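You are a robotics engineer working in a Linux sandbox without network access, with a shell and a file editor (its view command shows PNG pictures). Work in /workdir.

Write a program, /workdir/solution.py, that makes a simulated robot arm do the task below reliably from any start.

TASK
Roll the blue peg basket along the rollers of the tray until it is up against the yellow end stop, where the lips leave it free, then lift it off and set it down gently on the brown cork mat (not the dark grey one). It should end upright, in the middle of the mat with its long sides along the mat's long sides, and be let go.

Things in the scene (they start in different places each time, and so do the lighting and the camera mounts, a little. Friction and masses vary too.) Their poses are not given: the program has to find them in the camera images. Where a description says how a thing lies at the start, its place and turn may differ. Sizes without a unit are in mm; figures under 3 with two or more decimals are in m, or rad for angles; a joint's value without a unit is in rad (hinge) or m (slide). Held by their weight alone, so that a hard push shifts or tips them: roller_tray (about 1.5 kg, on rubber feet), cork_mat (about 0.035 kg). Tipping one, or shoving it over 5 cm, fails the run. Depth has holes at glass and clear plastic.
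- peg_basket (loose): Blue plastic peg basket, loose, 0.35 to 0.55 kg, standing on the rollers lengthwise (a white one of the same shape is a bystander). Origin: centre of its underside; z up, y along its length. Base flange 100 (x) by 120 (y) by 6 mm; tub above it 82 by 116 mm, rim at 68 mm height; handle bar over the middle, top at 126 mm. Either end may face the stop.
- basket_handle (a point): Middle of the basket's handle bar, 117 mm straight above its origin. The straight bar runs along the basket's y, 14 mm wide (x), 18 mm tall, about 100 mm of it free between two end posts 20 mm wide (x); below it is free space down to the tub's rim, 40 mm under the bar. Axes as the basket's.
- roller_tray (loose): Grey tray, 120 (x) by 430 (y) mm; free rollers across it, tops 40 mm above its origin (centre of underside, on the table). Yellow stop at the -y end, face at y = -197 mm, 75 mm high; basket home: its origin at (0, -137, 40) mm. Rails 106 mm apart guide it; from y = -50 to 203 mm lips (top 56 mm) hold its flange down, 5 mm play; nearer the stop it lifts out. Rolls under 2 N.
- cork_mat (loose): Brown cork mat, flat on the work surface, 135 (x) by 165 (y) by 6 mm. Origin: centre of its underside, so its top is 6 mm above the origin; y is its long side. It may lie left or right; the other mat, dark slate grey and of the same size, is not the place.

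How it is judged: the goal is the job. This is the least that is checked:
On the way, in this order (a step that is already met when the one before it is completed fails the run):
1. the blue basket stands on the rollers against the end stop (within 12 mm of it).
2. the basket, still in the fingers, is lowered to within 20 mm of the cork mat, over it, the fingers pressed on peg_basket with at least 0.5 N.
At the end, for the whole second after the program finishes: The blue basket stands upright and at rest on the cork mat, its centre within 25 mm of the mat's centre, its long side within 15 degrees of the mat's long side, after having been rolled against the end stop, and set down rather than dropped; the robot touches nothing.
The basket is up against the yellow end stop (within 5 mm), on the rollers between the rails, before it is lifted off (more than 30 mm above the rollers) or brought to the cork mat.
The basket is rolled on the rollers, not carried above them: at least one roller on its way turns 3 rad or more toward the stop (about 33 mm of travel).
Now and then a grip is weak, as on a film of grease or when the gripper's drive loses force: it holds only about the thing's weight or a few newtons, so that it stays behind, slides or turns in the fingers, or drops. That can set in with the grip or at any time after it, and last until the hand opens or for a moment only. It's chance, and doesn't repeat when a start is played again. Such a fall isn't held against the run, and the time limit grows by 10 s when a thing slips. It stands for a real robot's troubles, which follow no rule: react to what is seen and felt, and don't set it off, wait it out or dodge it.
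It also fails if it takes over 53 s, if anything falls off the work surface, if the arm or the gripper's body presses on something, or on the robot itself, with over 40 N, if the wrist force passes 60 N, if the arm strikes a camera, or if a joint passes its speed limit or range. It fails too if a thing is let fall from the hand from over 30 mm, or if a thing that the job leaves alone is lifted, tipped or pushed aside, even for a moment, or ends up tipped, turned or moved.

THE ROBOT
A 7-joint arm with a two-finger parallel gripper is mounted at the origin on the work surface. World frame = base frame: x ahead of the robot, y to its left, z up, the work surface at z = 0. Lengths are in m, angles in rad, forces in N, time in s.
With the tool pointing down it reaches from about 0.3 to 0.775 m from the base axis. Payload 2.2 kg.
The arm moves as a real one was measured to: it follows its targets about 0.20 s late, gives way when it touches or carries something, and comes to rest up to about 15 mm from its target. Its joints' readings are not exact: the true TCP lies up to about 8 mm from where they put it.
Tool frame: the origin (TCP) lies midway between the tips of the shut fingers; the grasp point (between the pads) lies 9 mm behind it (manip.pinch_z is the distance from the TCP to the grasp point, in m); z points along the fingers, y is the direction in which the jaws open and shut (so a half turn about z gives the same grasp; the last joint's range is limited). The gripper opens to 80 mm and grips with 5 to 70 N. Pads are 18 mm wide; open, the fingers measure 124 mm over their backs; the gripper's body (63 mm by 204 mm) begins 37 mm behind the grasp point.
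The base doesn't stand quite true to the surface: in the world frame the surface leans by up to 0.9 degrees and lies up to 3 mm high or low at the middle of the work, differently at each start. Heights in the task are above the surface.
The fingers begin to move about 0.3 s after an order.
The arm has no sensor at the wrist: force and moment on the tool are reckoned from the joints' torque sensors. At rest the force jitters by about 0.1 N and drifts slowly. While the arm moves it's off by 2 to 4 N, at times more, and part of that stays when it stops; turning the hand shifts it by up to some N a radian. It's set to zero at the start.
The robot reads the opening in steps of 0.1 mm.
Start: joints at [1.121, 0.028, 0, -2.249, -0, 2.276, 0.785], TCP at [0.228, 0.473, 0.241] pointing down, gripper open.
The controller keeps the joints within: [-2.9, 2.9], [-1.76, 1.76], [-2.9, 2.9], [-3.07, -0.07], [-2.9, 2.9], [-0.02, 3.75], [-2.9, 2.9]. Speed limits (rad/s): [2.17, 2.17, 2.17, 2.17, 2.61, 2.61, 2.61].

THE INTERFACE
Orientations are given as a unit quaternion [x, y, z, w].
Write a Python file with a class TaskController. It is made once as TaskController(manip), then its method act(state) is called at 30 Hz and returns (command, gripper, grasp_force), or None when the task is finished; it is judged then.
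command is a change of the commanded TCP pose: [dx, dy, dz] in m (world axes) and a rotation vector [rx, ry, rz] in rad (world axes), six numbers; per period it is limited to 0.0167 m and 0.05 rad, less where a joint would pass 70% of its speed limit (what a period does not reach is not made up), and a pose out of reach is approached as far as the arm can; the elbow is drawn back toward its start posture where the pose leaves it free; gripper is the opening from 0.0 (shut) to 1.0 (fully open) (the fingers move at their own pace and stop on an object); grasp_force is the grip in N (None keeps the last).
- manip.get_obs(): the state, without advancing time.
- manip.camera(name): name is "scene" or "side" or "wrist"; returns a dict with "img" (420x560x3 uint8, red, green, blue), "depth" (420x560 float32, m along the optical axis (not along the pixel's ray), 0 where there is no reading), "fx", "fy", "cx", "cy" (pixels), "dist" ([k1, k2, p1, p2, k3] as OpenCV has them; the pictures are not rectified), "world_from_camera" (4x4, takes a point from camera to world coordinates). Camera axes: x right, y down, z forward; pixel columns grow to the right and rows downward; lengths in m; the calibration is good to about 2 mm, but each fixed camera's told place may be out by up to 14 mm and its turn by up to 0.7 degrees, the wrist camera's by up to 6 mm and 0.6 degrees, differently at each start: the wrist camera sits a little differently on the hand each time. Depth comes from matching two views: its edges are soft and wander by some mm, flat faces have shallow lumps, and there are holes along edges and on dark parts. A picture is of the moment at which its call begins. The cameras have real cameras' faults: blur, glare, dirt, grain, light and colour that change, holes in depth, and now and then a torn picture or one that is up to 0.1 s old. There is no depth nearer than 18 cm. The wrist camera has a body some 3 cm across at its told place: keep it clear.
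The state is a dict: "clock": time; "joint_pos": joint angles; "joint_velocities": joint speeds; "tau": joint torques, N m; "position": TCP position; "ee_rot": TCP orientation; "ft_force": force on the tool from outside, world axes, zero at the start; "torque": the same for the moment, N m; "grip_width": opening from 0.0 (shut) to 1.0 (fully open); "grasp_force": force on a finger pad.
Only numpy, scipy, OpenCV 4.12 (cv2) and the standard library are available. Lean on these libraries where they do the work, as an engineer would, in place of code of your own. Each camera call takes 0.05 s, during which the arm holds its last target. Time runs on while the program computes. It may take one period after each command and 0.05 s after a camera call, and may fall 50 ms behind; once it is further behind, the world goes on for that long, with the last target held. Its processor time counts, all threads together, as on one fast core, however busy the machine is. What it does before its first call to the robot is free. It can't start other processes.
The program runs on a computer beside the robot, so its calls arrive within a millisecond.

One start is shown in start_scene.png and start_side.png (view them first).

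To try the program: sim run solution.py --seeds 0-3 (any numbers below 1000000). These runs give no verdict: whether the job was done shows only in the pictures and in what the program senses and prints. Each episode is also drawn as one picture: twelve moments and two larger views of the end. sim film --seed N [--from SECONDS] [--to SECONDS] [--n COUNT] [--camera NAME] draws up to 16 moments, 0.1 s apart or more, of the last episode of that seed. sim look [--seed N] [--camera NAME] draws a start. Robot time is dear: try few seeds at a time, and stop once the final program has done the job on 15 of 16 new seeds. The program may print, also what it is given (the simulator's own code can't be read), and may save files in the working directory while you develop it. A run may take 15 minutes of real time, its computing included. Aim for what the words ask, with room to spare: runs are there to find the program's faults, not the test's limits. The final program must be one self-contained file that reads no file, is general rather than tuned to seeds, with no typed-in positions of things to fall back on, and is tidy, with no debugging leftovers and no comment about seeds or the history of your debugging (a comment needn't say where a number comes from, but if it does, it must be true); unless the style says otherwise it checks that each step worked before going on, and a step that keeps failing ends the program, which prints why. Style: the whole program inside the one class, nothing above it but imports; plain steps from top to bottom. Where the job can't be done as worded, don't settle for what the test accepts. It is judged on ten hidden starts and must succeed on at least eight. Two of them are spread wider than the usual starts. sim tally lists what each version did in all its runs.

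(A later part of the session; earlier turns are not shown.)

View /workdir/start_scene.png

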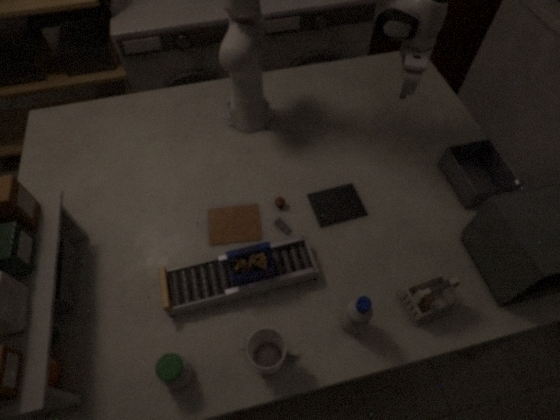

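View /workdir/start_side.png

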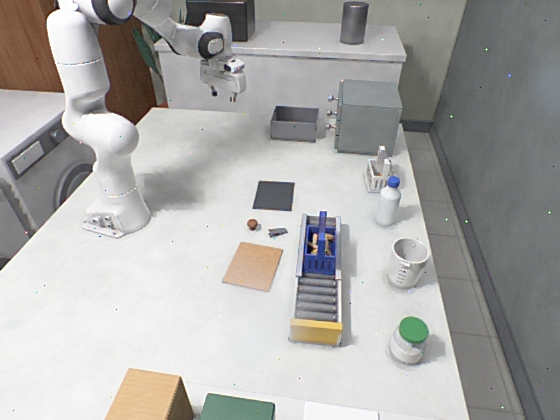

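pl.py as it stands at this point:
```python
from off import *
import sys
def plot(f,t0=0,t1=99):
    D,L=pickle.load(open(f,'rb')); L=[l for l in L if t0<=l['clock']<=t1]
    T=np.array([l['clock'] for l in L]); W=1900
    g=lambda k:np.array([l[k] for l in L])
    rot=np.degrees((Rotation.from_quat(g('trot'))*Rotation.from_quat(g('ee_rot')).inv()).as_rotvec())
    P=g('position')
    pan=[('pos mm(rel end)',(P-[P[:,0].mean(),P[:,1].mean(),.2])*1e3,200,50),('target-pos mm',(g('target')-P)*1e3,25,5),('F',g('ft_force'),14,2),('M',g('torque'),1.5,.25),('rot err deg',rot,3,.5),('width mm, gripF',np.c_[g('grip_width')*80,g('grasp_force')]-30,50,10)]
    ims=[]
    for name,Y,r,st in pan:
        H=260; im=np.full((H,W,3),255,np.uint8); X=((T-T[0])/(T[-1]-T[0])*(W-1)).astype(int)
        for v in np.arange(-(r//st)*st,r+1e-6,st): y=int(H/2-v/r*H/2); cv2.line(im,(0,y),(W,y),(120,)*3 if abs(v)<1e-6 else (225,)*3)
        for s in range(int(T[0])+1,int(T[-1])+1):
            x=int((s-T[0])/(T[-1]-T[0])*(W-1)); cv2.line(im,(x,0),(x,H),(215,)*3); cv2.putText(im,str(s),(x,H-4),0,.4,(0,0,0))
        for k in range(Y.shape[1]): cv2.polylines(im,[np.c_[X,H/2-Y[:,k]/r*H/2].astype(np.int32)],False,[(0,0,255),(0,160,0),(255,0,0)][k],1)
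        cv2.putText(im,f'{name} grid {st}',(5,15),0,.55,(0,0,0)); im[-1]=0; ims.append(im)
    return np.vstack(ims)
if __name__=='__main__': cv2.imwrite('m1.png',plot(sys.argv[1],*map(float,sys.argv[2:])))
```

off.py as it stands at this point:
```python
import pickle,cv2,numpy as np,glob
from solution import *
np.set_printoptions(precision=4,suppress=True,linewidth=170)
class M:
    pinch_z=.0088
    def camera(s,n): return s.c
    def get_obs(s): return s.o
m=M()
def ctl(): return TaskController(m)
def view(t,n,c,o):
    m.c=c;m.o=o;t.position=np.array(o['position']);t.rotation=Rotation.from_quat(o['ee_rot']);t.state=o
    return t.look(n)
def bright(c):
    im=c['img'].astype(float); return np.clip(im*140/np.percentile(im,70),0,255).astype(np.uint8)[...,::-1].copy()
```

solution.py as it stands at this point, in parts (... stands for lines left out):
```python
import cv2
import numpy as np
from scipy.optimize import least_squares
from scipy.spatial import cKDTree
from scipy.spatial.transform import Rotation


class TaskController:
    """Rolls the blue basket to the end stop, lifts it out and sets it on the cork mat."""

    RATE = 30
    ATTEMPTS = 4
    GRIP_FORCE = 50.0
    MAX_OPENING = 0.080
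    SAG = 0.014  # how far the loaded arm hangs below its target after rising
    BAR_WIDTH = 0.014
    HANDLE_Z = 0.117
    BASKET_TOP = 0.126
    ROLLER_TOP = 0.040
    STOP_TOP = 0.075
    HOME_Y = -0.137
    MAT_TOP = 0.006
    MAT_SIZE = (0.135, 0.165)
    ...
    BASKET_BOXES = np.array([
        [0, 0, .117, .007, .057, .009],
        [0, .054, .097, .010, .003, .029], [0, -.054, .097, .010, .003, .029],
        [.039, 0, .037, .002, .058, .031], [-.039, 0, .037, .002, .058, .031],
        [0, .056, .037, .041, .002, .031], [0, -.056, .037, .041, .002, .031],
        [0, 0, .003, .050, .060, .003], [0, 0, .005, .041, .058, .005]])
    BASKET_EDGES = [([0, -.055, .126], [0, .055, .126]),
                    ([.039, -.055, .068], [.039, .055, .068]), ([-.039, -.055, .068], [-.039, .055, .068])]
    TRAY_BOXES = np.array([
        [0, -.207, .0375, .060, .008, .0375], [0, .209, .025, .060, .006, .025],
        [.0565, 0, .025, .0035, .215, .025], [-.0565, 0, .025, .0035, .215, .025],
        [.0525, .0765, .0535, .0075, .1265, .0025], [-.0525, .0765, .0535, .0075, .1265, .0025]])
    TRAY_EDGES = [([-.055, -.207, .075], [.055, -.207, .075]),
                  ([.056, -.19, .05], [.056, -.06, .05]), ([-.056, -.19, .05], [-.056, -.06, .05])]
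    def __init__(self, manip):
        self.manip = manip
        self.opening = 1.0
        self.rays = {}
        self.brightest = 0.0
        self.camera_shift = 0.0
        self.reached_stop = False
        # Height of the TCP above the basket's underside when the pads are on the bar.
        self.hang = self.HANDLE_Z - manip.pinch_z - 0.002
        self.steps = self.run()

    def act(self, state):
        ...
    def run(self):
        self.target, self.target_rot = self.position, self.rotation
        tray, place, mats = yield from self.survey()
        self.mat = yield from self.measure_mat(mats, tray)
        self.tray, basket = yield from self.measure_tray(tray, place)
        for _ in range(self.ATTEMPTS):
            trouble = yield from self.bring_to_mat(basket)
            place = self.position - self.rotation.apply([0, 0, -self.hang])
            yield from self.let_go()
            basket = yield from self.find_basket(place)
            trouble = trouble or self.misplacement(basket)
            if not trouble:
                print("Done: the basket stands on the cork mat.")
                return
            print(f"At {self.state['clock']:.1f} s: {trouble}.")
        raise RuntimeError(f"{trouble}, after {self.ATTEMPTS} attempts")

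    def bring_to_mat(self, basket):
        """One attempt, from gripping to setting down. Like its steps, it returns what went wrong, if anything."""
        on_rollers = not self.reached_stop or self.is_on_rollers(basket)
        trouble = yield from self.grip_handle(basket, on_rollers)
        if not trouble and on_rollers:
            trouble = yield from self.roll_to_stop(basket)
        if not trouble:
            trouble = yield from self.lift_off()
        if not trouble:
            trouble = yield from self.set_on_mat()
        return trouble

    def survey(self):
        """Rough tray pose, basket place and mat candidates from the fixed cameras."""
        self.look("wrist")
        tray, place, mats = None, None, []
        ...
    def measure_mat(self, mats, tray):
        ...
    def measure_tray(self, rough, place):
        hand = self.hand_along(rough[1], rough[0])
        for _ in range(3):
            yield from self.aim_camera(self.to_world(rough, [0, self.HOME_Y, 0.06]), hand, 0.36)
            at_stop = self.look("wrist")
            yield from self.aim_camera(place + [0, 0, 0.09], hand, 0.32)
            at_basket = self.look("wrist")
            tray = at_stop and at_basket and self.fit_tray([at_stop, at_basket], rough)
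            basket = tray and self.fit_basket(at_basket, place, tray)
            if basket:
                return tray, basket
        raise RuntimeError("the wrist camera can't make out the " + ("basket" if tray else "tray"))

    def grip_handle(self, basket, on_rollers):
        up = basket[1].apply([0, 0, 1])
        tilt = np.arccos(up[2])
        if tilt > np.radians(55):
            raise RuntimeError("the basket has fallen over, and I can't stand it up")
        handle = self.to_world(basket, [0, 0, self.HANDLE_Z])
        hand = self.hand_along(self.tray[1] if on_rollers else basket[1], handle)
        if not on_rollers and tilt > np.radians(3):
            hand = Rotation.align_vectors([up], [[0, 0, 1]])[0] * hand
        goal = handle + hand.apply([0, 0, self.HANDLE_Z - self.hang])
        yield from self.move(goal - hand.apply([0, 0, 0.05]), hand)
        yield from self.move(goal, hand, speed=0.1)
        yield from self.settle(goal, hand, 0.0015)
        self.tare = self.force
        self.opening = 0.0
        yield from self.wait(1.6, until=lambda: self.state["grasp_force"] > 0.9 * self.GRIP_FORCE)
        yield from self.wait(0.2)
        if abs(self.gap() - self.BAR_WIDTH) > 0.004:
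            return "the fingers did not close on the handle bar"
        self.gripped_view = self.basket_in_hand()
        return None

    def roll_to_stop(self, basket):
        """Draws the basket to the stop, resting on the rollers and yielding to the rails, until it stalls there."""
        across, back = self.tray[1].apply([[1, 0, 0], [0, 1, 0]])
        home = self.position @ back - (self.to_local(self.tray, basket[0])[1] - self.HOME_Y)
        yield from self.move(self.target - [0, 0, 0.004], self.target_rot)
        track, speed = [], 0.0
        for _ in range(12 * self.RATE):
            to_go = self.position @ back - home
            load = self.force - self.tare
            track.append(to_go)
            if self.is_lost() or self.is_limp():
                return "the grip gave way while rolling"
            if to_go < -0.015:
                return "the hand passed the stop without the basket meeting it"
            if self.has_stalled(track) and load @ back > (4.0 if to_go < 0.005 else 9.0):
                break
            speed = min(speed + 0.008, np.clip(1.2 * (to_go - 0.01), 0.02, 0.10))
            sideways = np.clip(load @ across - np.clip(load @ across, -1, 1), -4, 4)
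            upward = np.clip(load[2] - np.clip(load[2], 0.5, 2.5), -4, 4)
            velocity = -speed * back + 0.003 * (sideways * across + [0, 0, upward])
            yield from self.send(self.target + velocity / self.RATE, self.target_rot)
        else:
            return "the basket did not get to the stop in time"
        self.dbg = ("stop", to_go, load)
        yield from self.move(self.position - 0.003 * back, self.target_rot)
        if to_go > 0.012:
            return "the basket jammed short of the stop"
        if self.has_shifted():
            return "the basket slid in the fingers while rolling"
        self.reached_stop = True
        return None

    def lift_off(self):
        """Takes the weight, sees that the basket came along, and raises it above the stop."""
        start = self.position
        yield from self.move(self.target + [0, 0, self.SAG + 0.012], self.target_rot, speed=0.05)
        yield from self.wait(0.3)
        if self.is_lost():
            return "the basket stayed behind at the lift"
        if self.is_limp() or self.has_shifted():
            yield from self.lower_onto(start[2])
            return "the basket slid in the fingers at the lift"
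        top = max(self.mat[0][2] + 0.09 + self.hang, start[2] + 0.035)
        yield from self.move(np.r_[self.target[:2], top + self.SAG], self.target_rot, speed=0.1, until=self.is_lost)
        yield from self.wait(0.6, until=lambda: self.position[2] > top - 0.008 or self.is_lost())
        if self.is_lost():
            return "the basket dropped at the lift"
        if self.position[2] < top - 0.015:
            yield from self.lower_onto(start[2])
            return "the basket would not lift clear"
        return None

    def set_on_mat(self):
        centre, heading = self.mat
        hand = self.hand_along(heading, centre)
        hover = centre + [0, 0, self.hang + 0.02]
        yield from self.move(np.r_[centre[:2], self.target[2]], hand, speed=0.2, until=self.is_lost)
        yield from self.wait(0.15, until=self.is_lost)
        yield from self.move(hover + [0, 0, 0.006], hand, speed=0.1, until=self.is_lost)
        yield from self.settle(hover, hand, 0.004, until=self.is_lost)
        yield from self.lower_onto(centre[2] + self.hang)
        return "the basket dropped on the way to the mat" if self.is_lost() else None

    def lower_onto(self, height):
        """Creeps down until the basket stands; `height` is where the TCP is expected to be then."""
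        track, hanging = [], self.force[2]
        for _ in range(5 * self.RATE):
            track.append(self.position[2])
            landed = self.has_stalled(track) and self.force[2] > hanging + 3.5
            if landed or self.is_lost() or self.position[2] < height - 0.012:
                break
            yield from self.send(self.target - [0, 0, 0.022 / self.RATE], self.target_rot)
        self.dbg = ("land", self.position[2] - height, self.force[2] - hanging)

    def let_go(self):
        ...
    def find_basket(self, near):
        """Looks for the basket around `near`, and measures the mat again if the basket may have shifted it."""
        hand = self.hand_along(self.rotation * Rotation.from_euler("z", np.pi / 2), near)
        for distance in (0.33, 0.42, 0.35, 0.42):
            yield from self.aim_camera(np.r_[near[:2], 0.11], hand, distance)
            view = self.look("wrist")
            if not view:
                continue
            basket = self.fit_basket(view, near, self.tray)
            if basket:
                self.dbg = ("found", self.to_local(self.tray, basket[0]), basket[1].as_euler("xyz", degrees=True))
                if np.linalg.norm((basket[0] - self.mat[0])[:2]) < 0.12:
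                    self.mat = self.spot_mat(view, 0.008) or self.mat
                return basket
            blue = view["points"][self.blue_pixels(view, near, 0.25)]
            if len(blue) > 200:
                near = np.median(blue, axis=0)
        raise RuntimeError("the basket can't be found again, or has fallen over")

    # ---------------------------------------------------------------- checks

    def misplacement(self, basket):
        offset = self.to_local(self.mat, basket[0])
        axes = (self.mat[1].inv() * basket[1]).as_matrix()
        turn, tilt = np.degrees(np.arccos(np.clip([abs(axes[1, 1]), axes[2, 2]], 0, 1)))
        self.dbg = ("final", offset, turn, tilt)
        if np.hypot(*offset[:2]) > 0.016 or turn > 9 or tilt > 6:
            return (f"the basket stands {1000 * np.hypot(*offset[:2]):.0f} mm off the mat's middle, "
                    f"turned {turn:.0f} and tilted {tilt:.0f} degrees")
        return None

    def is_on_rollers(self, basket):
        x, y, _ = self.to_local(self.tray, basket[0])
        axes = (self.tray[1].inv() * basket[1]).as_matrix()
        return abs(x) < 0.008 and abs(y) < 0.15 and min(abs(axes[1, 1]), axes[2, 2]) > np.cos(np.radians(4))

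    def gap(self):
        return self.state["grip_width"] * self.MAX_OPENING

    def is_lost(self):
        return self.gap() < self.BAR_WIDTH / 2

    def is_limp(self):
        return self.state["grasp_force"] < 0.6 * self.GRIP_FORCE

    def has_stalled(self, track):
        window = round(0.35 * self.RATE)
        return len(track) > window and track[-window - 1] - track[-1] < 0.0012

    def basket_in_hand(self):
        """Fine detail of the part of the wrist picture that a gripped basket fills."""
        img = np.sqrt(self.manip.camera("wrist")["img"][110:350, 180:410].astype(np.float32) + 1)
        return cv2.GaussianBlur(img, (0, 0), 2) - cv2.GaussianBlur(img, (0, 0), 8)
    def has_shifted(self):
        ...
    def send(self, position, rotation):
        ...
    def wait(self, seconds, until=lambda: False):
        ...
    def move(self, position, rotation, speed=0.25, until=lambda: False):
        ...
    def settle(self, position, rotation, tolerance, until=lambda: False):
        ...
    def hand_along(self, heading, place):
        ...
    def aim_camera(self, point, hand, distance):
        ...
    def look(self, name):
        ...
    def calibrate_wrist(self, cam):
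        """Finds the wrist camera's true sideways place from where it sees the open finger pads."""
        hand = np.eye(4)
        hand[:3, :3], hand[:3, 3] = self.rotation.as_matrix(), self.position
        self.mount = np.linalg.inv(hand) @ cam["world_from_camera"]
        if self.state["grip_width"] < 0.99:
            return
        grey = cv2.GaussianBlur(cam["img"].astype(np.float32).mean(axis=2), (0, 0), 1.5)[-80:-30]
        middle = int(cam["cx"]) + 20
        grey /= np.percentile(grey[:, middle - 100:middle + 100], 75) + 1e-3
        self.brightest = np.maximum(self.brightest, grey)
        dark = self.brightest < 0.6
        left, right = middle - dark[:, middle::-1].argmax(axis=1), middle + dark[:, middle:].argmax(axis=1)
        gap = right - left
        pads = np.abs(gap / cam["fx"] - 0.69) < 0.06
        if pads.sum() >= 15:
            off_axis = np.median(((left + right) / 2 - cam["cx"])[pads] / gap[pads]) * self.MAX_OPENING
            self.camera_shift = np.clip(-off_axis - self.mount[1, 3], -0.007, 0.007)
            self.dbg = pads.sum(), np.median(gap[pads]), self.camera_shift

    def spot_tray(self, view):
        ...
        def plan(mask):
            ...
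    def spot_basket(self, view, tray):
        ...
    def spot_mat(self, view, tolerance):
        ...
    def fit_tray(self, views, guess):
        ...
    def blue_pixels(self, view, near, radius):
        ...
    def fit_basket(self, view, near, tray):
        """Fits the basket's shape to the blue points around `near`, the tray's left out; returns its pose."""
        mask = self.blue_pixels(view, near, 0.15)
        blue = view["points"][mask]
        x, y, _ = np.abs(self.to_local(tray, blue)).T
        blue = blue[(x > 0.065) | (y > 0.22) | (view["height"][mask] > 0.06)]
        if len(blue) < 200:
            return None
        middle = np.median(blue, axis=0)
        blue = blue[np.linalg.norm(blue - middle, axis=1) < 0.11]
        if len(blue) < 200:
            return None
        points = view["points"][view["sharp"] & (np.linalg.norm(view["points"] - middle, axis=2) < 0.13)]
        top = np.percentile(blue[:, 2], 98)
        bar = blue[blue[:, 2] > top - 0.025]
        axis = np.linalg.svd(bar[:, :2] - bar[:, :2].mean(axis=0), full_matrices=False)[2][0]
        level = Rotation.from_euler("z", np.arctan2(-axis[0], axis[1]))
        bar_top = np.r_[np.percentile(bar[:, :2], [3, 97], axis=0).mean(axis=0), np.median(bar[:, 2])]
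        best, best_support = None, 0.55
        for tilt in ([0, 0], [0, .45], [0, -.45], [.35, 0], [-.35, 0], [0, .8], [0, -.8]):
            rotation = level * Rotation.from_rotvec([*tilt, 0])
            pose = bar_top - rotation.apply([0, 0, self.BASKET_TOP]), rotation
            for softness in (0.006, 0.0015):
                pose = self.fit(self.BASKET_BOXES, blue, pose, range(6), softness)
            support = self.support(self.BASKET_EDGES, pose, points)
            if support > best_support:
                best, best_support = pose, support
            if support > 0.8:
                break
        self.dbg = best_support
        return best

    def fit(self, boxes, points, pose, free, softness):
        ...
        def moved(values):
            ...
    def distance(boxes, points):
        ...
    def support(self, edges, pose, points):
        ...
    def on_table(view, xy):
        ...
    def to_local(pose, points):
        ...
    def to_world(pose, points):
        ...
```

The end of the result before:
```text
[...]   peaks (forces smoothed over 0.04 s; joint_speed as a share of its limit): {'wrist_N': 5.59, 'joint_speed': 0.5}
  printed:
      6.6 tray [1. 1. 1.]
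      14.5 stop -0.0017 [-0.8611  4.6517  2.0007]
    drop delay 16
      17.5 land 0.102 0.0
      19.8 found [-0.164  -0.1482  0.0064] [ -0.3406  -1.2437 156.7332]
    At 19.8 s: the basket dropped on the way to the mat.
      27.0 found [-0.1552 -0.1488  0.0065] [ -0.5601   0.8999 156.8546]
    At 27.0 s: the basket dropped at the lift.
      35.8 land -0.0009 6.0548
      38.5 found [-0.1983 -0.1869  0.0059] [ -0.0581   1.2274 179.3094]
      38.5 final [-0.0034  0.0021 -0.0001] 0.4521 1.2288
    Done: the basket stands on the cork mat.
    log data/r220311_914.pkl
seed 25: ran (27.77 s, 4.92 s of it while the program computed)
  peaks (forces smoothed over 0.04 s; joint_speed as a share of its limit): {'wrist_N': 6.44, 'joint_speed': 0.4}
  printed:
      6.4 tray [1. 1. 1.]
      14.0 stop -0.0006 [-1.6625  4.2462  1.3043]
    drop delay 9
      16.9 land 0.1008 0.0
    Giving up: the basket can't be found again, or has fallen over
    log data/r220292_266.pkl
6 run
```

```bash
cd /workdir; sim film --seed 23 --from 18 --to 32 --n 16 --camera side; sim film --seed 25 --from 16 --to 20 --n 12 --camera side; python3 pl.py data/*_251.pkl 9 40; python3 -c "
from off import *
rows=[]
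for f in glob.glob('data/*_197.pkl')+glob.glob('data/*_266.pkl'):
    D,L=pickle.load(open(f,'rb')); I=[bright(c) for n,c,o in D[7:] if o['grip_width']>.9]; rows.append(np.hstack((I+I)[:4]))
cv2.imwrite('m3.png',np.vstack(rows))"
```

View /workdir/m3.png

View /workdir/m1.png

```text
picture: /workdir/pics/part_0_23.png
picture: /workdir/pics/part_1_25.png
```

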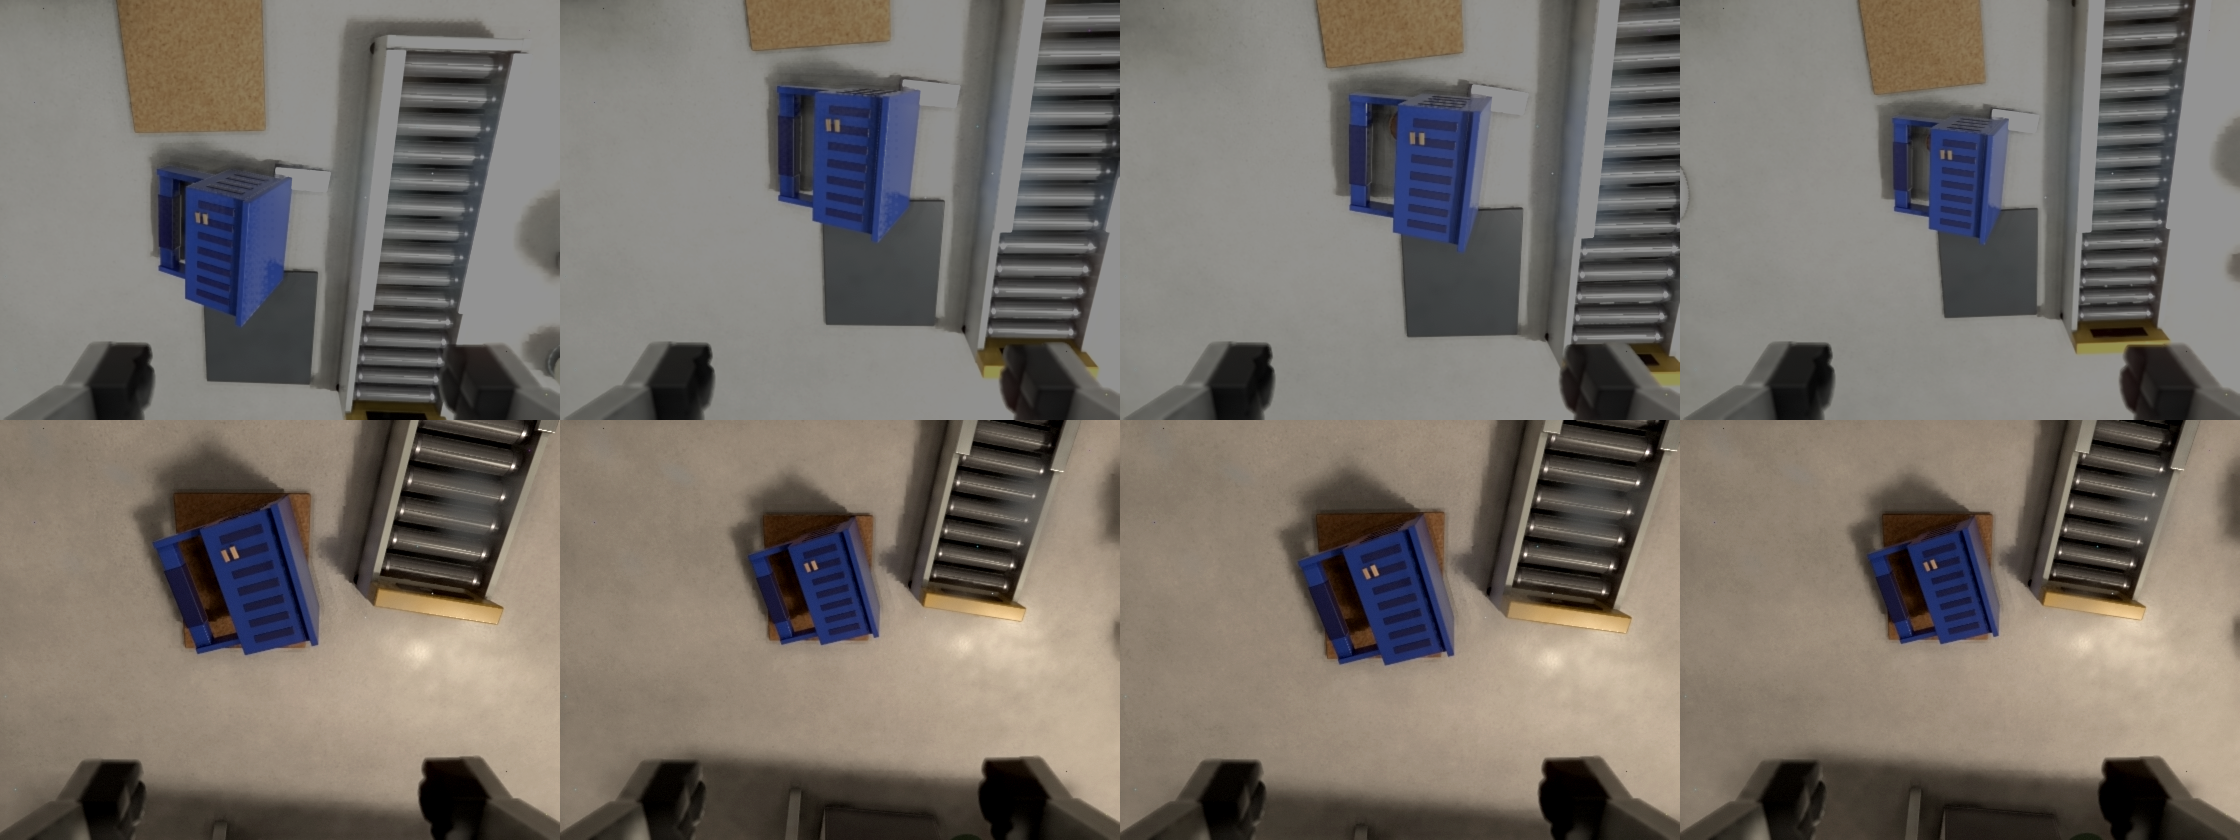

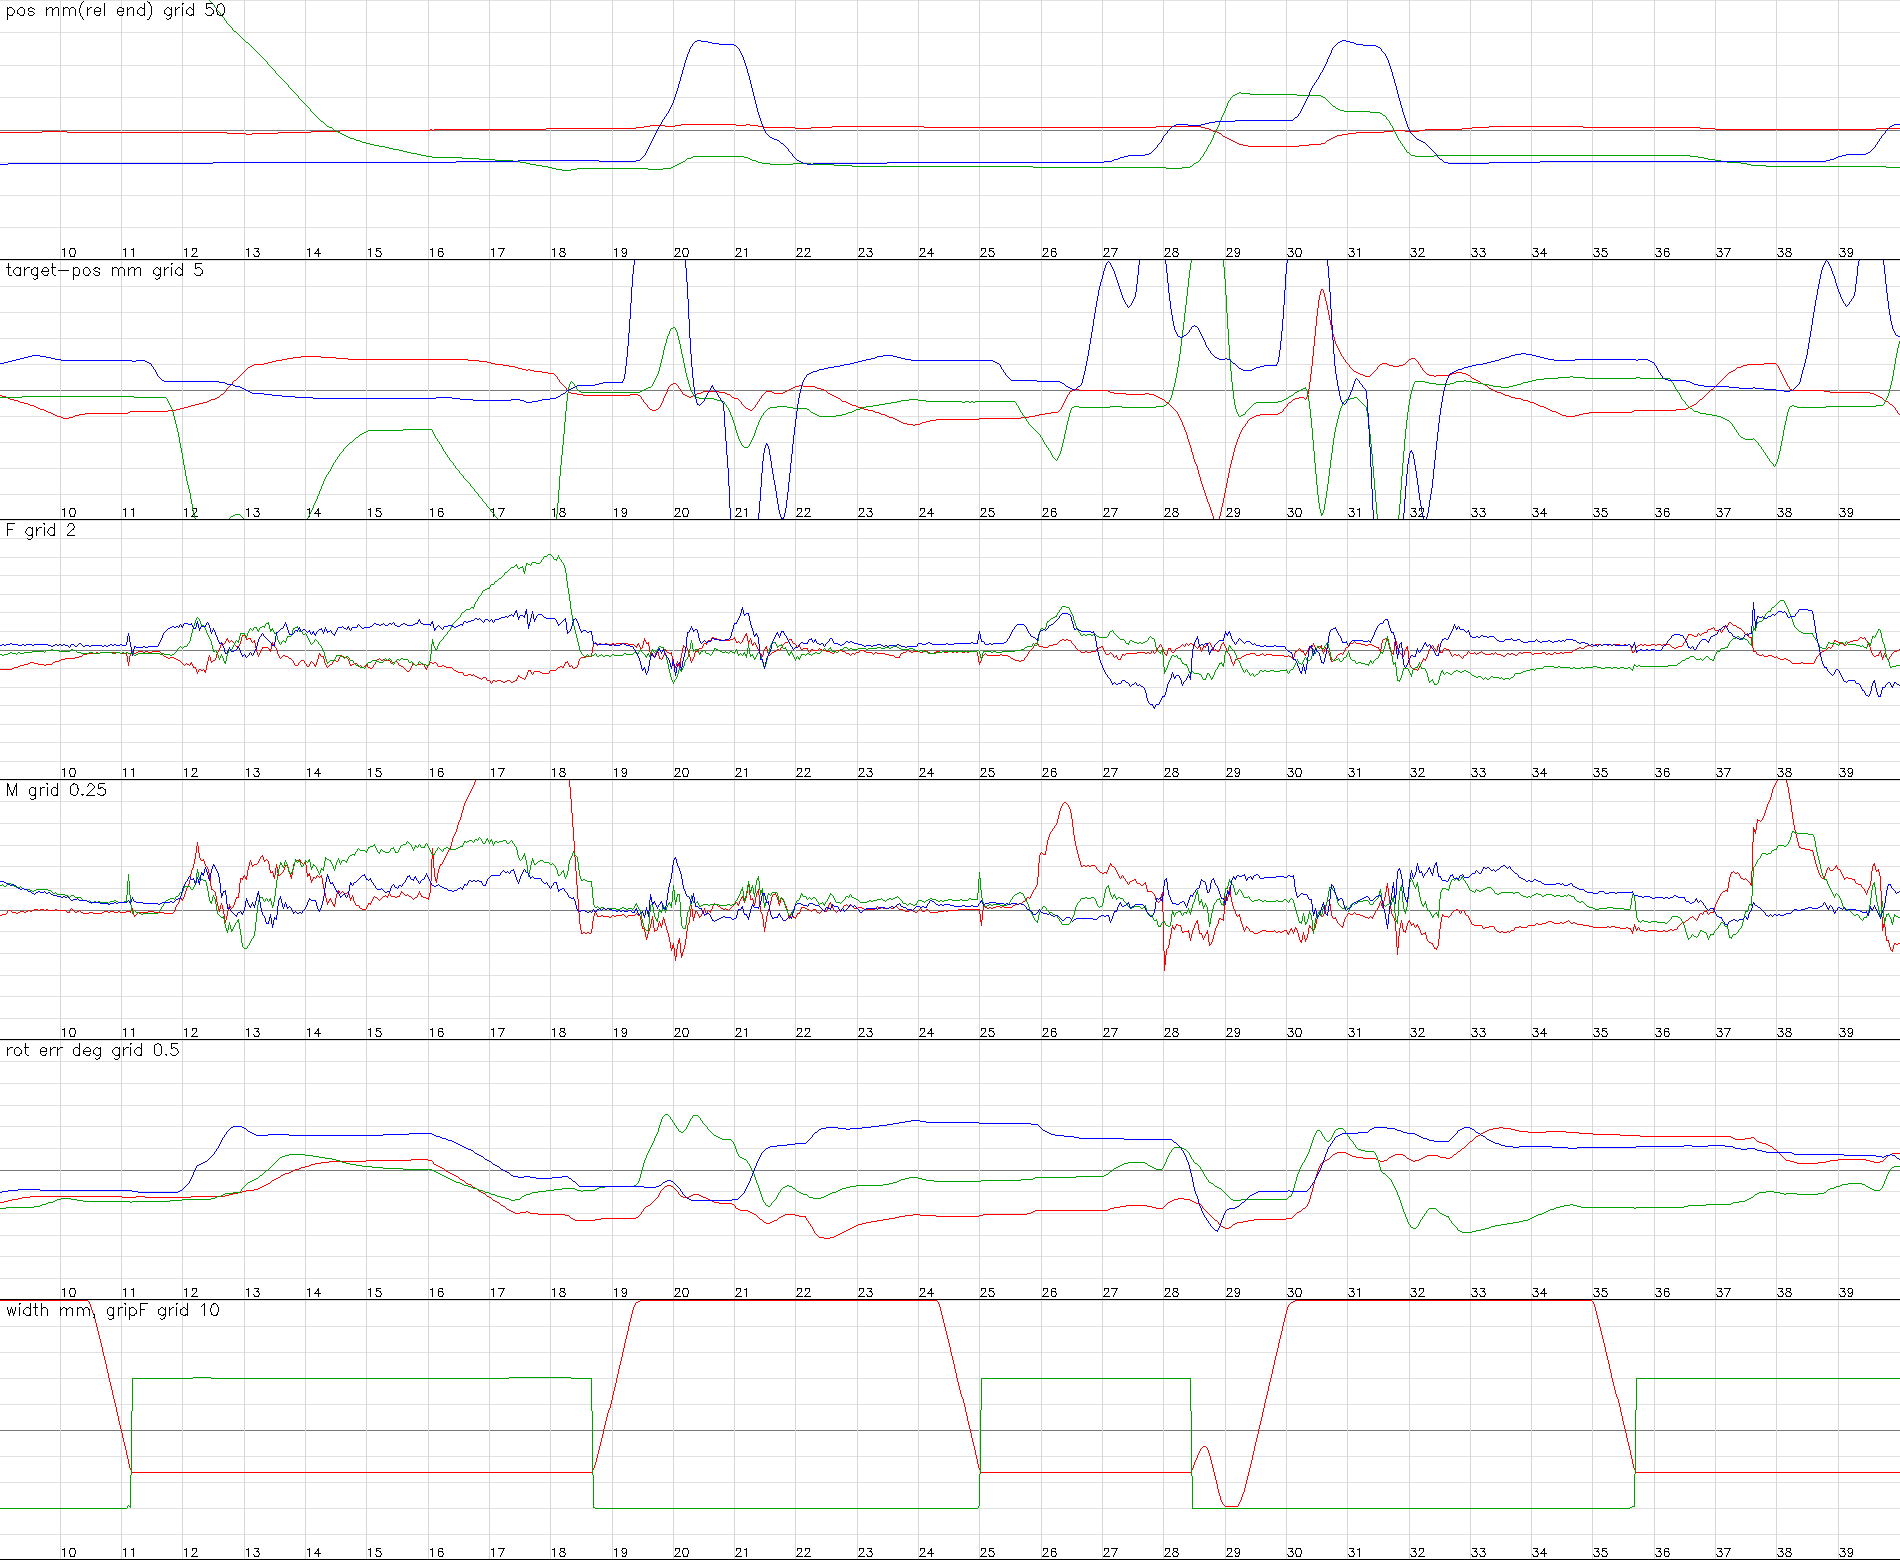

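View /workdir/pics/part_0_23.png

```bash
cd /workdir; python3 - <<'E'
from pl import *
cv2.imwrite('m1.png',cv2.resize(np.hstack([plot(glob.glob('data/*_197.pkl')[0],21,30),plot(glob.glob('data/*_115.pkl')[0],22,29),plot(glob.glob('data/*_914.pkl')[0],21,28)]),None,fx=.38,fy=.8,interpolation=cv2.INTER_AREA))
E
```

View /workdir/m1.png

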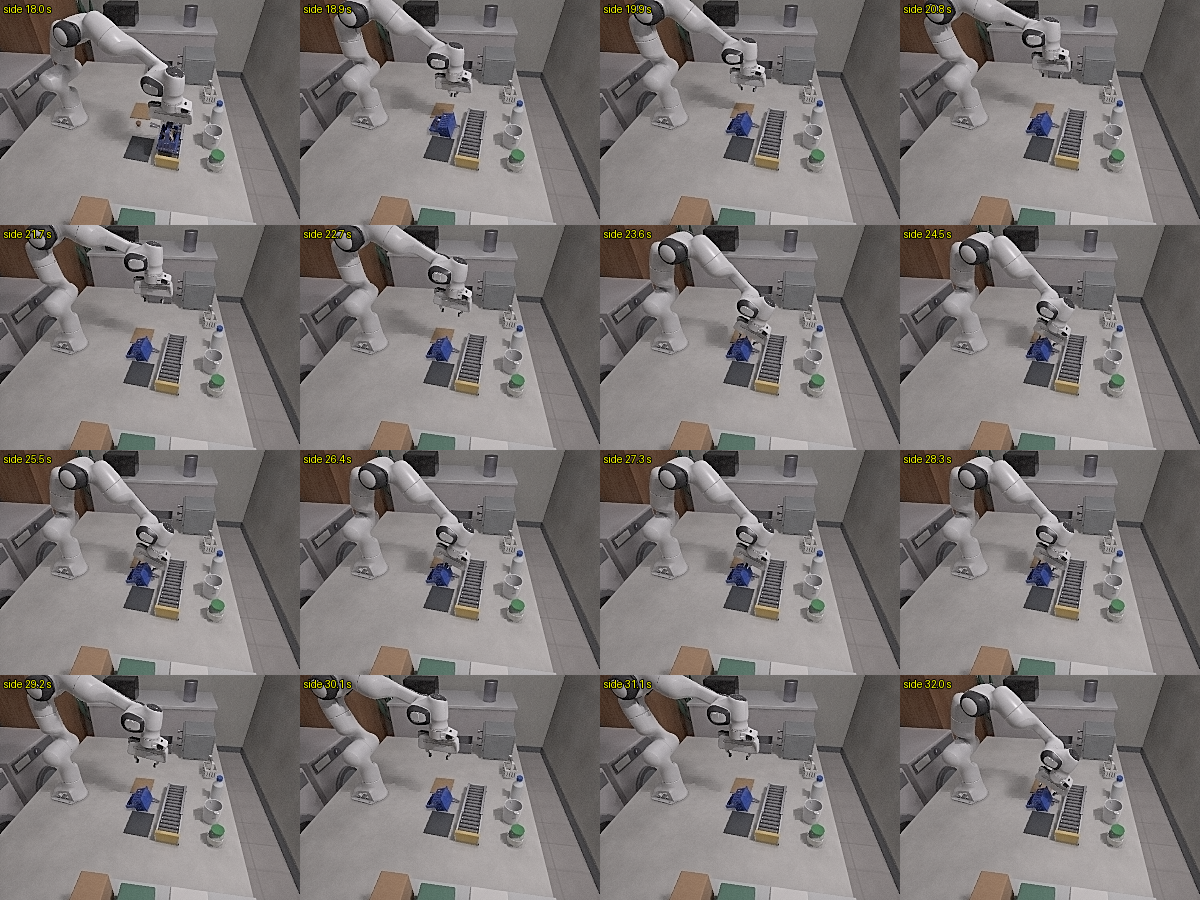

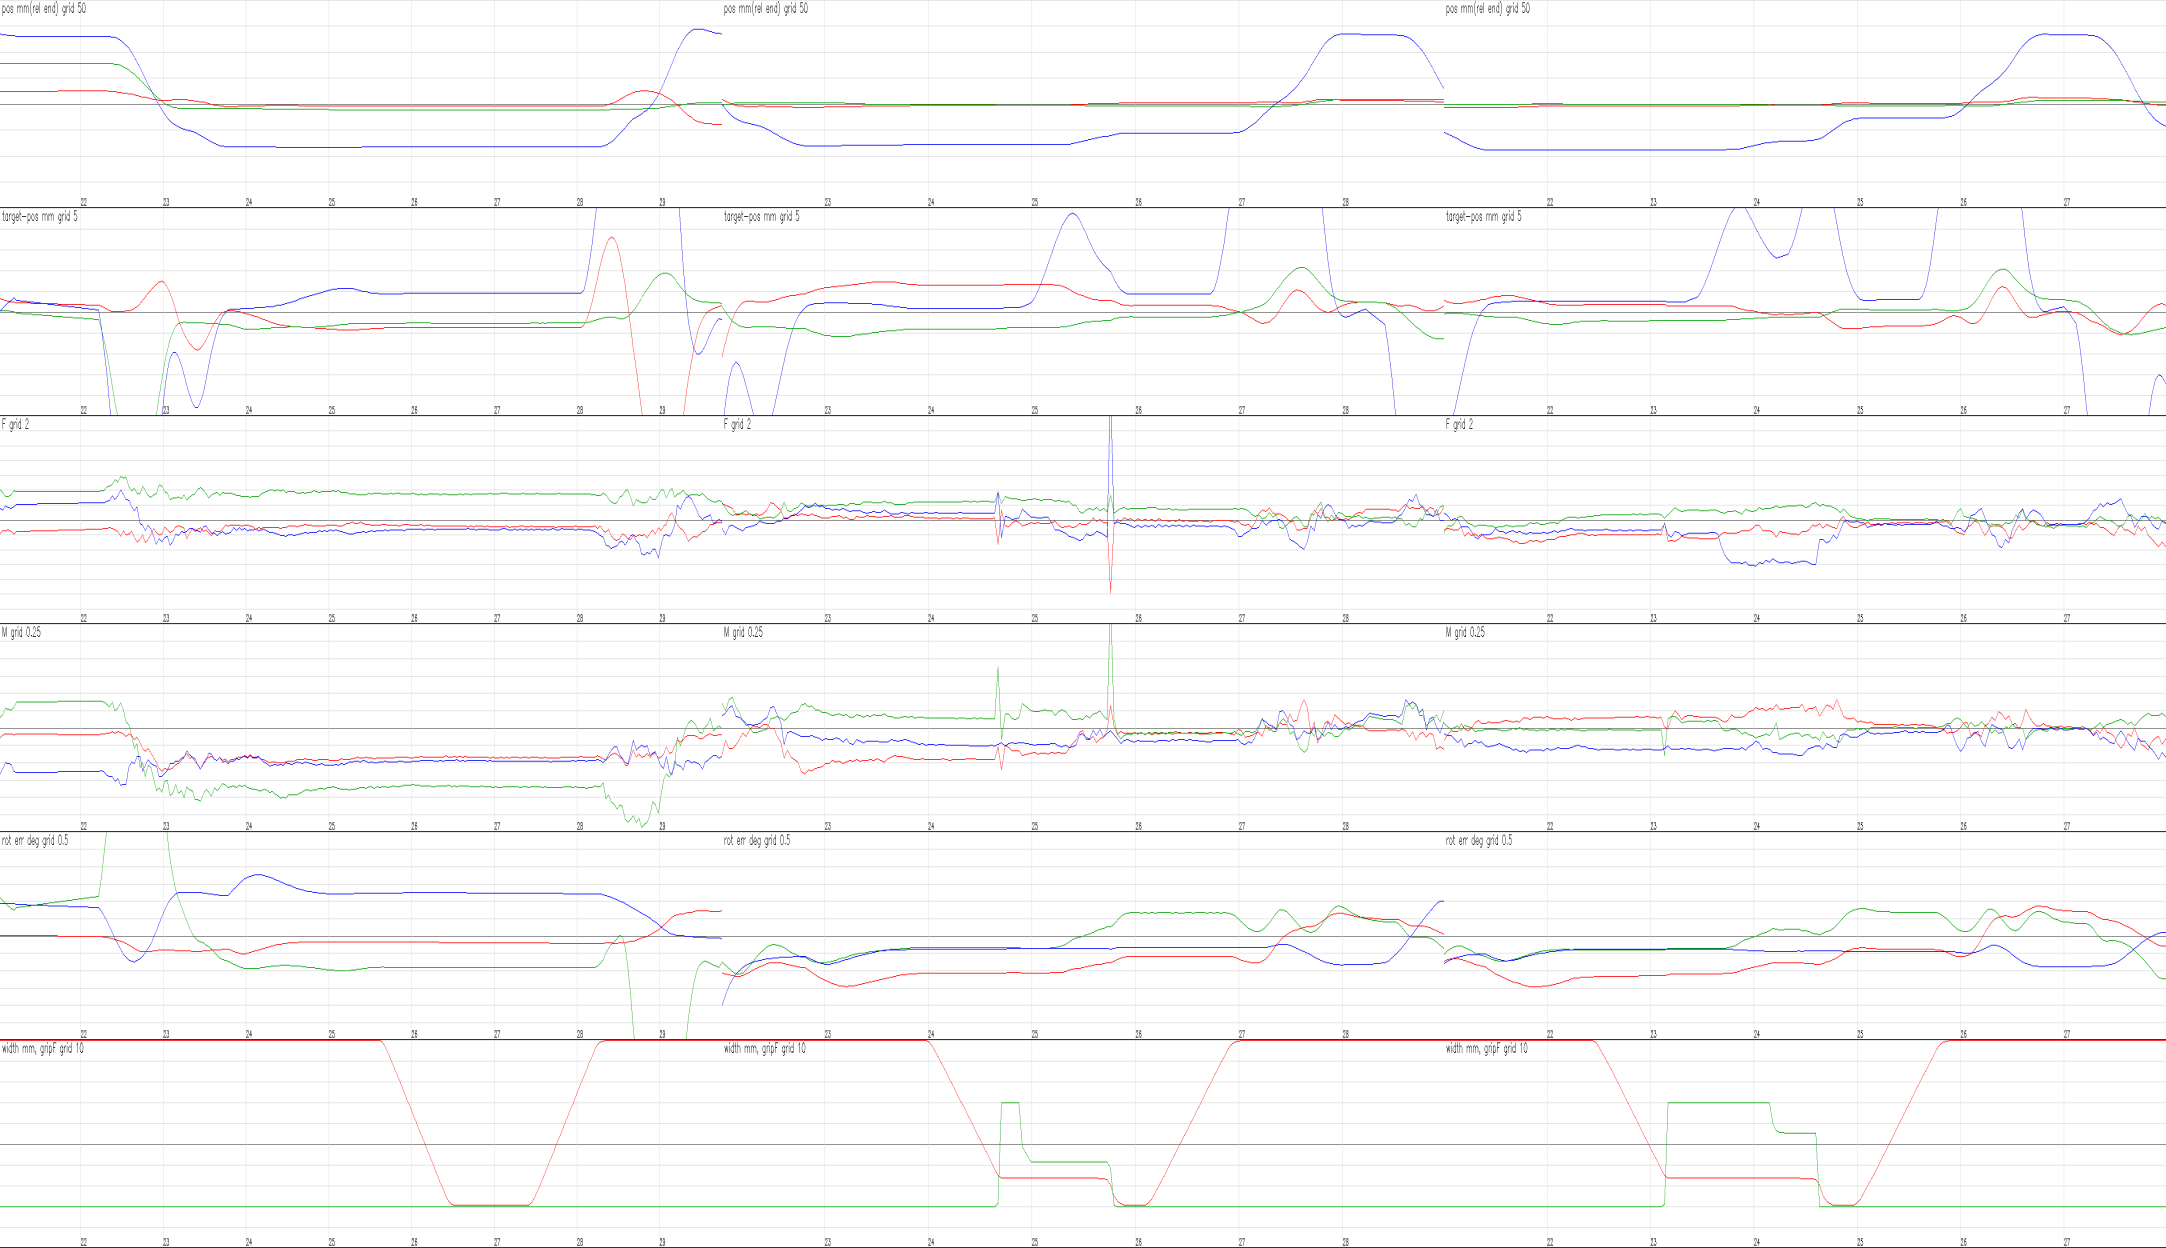

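```bash
cd /workdir; cat > edit5.py <<'E'
s=open('solution.py').read()
def rep(a,b):
    global s
    assert s.count(a)==1,a
    s=s.replace(a,b)
rep("< 0.6 * self.GRIP_FORCE","< 0.85 * self.GRIP_FORCE")
# stop detection
rep('''        track, speed = [], 0.0
''','''        track, drag, speed = [], [0.0], 0.0
''')
rep('''            if self.has_stalled(track) and load @ back > (4.0 if to_go < 0.005 else 9.0):
                break
''','''            if to_go > 0.008 and not self.has_stalled(track):
                drag.append(load @ back)
            push = load @ back - np.median(drag[-15:])
            if to_go < 0.005 and push > (3.0 if self.has_stalled(track) else 5.5):
                break
            if self.has_stalled(track) and push > 7.0:
                break
''')
rep('("stop", to_go, load)','("stop", to_go, push, load)')
rep('''        if to_go > 0.012:
''','''        if to_go > 0.010:
''')
rep("track[-1] < 0.0012","track[-1] < 0.003")
rep('''    def has_stalled(self, track):
''','''    def has_stalled(self, track):
        """Whether the hand makes well under half the creeping speed; the wrist's give keeps it from stopping dead."""
''')
rep('''    def is_limp(self):
''','''    def is_weak(self):
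''')
s=s.replace("self.is_lost() or self.is_limp()","self.is_weak()").replace("is_limp","is_weak")
rep('''        return self.state["grasp_force"] < 0.85 * self.GRIP_FORCE''','''        return self.is_lost() or self.state["grasp_force"] < 0.85 * self.GRIP_FORCE''')
a=s.index("    def lift_off"); b=s.index("    def set_on_mat")
s=s[:a]+'''    def lift_off(self):
        """Takes the weight, sees that the basket came along, and raises it above the stop; else puts it back."""
        start = self.position[2]
        top = max(self.mat[0][2] + 0.09 + self.hang, start + 0.035)
        yield from self.move(self.target + [0, 0, self.SAG + 0.012], self.target_rot, speed=0.05, until=self.is_weak)
        yield from self.wait(0.3, until=self.is_weak)
        slid = self.is_weak() or self.has_shifted()
        if not slid:
            raised = np.r_[self.target[:2], top + self.SAG]
            yield from self.move(raised, self.target_rot, speed=0.1, until=self.is_weak)
            yield from self.wait(0.6, until=lambda: self.position[2] > top - 0.008 or self.is_weak())
            slid = self.is_weak()
        if not slid and self.position[2] > top - 0.015:
            return None
        yield from self.move(np.r_[self.target[:2], start + 0.01], self.target_rot, speed=0.1, until=self.is_lost)
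        yield from self.lower_onto(start)
        return "the grip gave way at the lift" if slid else "the basket would not lift clear"

'''+s[b:]
rep('''        track, hanging = [], self.force[2]
''','''        track, hanging = [], self.force[2]
''')
rep('''            landed = self.has_stalled(track) and self.force[2] > hanging + 3.5
''','''            hanging = min(hanging, self.force[2])
            landed = self.has_stalled(track) and self.force[2] > hanging + 5.0
''')
rep('''        if abs(self.gap() - self.BAR_WIDTH) > 0.004:
            return "the fingers did not close on the handle bar"
''','''        if abs(self.gap() - self.BAR_WIDTH) > 0.004:
            return "the fingers did not close on the handle bar"
        if self.is_weak():
            return "the grip is weak"
''')
rep('''        if tilt > np.radians(55):
            raise RuntimeError("the basket has fallen over, and I can't stand it up")
''','''        if tilt > np.radians(50):
            raise RuntimeError("the basket has fallen over")
''')
rep('"the basket can\'t be found again, or has fallen over"','"no standing basket is to be seen: it is hidden or has fallen over"')
rep('''            trouble = trouble or self.misplacement(basket)
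            if not trouble:
                print("Done: the basket stands on the cork mat.")
                return
''','''            if not trouble:
                offset, turn, tilt = self.placement_error(basket)
                result = (f"the basket stands {1000 * offset:.0f} mm from the mat's middle, "
                          f"turned {turn:.0f} and tilted {tilt:.0f} degrees")
                if offset < 0.016 and turn < 9 and tilt < 6:
                    print(f"Done: {result}.")
                    return
                if self.state["clock"] > self.LAST_CORRECTION:
                    raise RuntimeError(f"{result}, with no time left to correct it")
                trouble = result
''')
a=s.index("    def misplacement"); b=s.index("    def is_on_rollers")
s=s[:a]+'''    def placement_error(self, basket):
        """Distance from the mat's middle, and turn and tilt against the mat in degrees."""
        axes = (self.mat[1].inv() * basket[1]).as_matrix()
        turn, tilt = np.degrees(np.arccos(np.clip([abs(axes[1, 1]), axes[2, 2]], 0, 1)))
        return np.linalg.norm((basket[0] - self.mat[0])[:2]), turn, tilt

'''+s[b:]
rep("    ATTEMPTS = 4\n","    ATTEMPTS = 4\n    LAST_CORRECTION = 38.0  # latest time from which setting the basket down anew fits in the time limit\n")
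rep('''        hand = self.hand_along(rough[1], rough[0])
        for _ in range(3):
''','''        """Exact poses of tray and basket from two wrist views; the last try expects the stop at the other end."""
        hand = self.hand_along(rough[1], rough[0])
        for turn in (0, 0, np.pi):
            rough = rough[0], rough[1] * Rotation.from_euler("z", turn)
''')
rep('''        hand = np.eye(4)
        hand[:3, :3], hand[:3, 3] = self.rotation.as_matrix(), self.position
        self.mount = np.linalg.inv(hand) @ cam["world_from_camera"]
''','''        if self.mount is None:
            hand = np.eye(4)
            hand[:3, :3], hand[:3, 3] = self.rotation.as_matrix(), self.position
            self.mount = np.linalg.inv(hand) @ cam["world_from_camera"]
''')
rep("        self.rays = {}\n","        self.rays = {}\n        self.mount = None\n")
rep('''        top = np.percentile(blue[:, 2], 98)
''','''        # Glare can wash the colour out of the handle, so whatever stands tall over the middle counts too.
        tall = view["sharp"] & ~mask & (view["height"] > 0.12)
        tall = view["points"][tall & (np.linalg.norm(view["points"][..., :2] - middle[:2], axis=2) < 0.07)]
        blue = np.vstack([blue, tall])
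        top = np.percentile(blue[:, 2], 98)
''')
rep('''        best, best_support = None, 0.55
''','''        best, best_support = None, 0.7
''')
rep('''            if support > best_support:
''','''            self.sup = (round(support,2), [self.support([e], pose, points) for e in self.BASKET_EDGES]) # dbg
            if support > best_support:
''')
open('solution.py','w').write(s)
E
python3 edit5.py; cat > t3.py <<'E'
from off import *
import sys
for f in sorted(glob.glob('data/r*.pkl')+glob.glob('old/r22*.pkl')):
    D,L=pickle.load(open(f,'rb')); t=ctl()
    view(t,*D[0]); v=view(t,*D[1]); tr=t.spot_tray(v); b=t.spot_basket(v,tr); view(t,*D[3])
    vs=[view(t,*d) for d in D[4:6]]; T=t.fit_tray(vs,tr); out=[]
    for d in D[5:]:
        if d[2]['grip_width']<.9: continue
        v=view(t,*d); near=v['eye']+v['rays'][180,280]*.33; B=t.fit_basket(v,near,T); out.append((round(t.dbg,2),B and int(np.degrees(np.arccos(B[1].as_matrix()[2,2])))) if B else ('none',t.sup[0]))
    print(f,str(out).replace('np.float64',''))
E
OMP_NUM_THREADS=1 python3 t3.py
```

```text
data/r220254_341.pkl [((1.0), 2), ((1.0), 2), ((0.72), 8), ((0.98), 2)]
data/r220256_115.pkl [((1.0), 1), ((1.0), 1), ((1.0), 1), ((0.98), 1)]
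data/r220260_251.pkl [((1.0), 1), ((1.0), 1), ((1.0), 0), ((1.0), 0)]
data/r220263_197.pkl [((1.0), 1), ('none', (0.67)), ('none', (0.45)), ('none', (0.02)), ('none', (0.05)), ('none', (0.35)), ('none', (0.07))]
data/r220292_266.pkl [((1.0), 0), ('none', (0.0)), ('none', (0.0)), ('none', (0.0)), ('none', (0.0))]
data/r220311_914.pkl [((1.0), 1), ((1.0), 1), ((1.0), 1), ((1.0), 1)]
old/r220004_855.pkl [((1.0), 0), ((1.0), 1)]
old/r220007_492.pkl [((1.0), 0), ((1.0), 1)]
old/r220023_514.pkl [((1.0), 1), ((1.0), 1), ((1.0), 1), ((1.0), 1), ((1.0), 1)]
old/r220027_485.pkl [((1.0), 0), ((1.0), 1), ((1.0), 1), ((1.0), 1), ((1.0), 1)]
old/r220120_960.pkl [((1.0), 1), ((1.0), 0)]
old/r220121_92.pkl [((1.0), 0), ((1.0), 0)]
old/r220130_111.pkl [((1.0), 2), ((1.0), 1), ((1.0), 1)]
old/r220137_448.pkl [((1.0), 1), ((1.0), 0), ((1.0), 0)]
old/r220151_3.pkl [((1.0), 1), ((1.0), 1)]
old/r220152_720.pkl [((1.0), 1), ((1.0), 1)]
old/r220162_858.pkl [((1.0), 1), ((1.0), 1)]
old/r220169_782.pkl [((1.0), 1), ((1.0), 1)]
```

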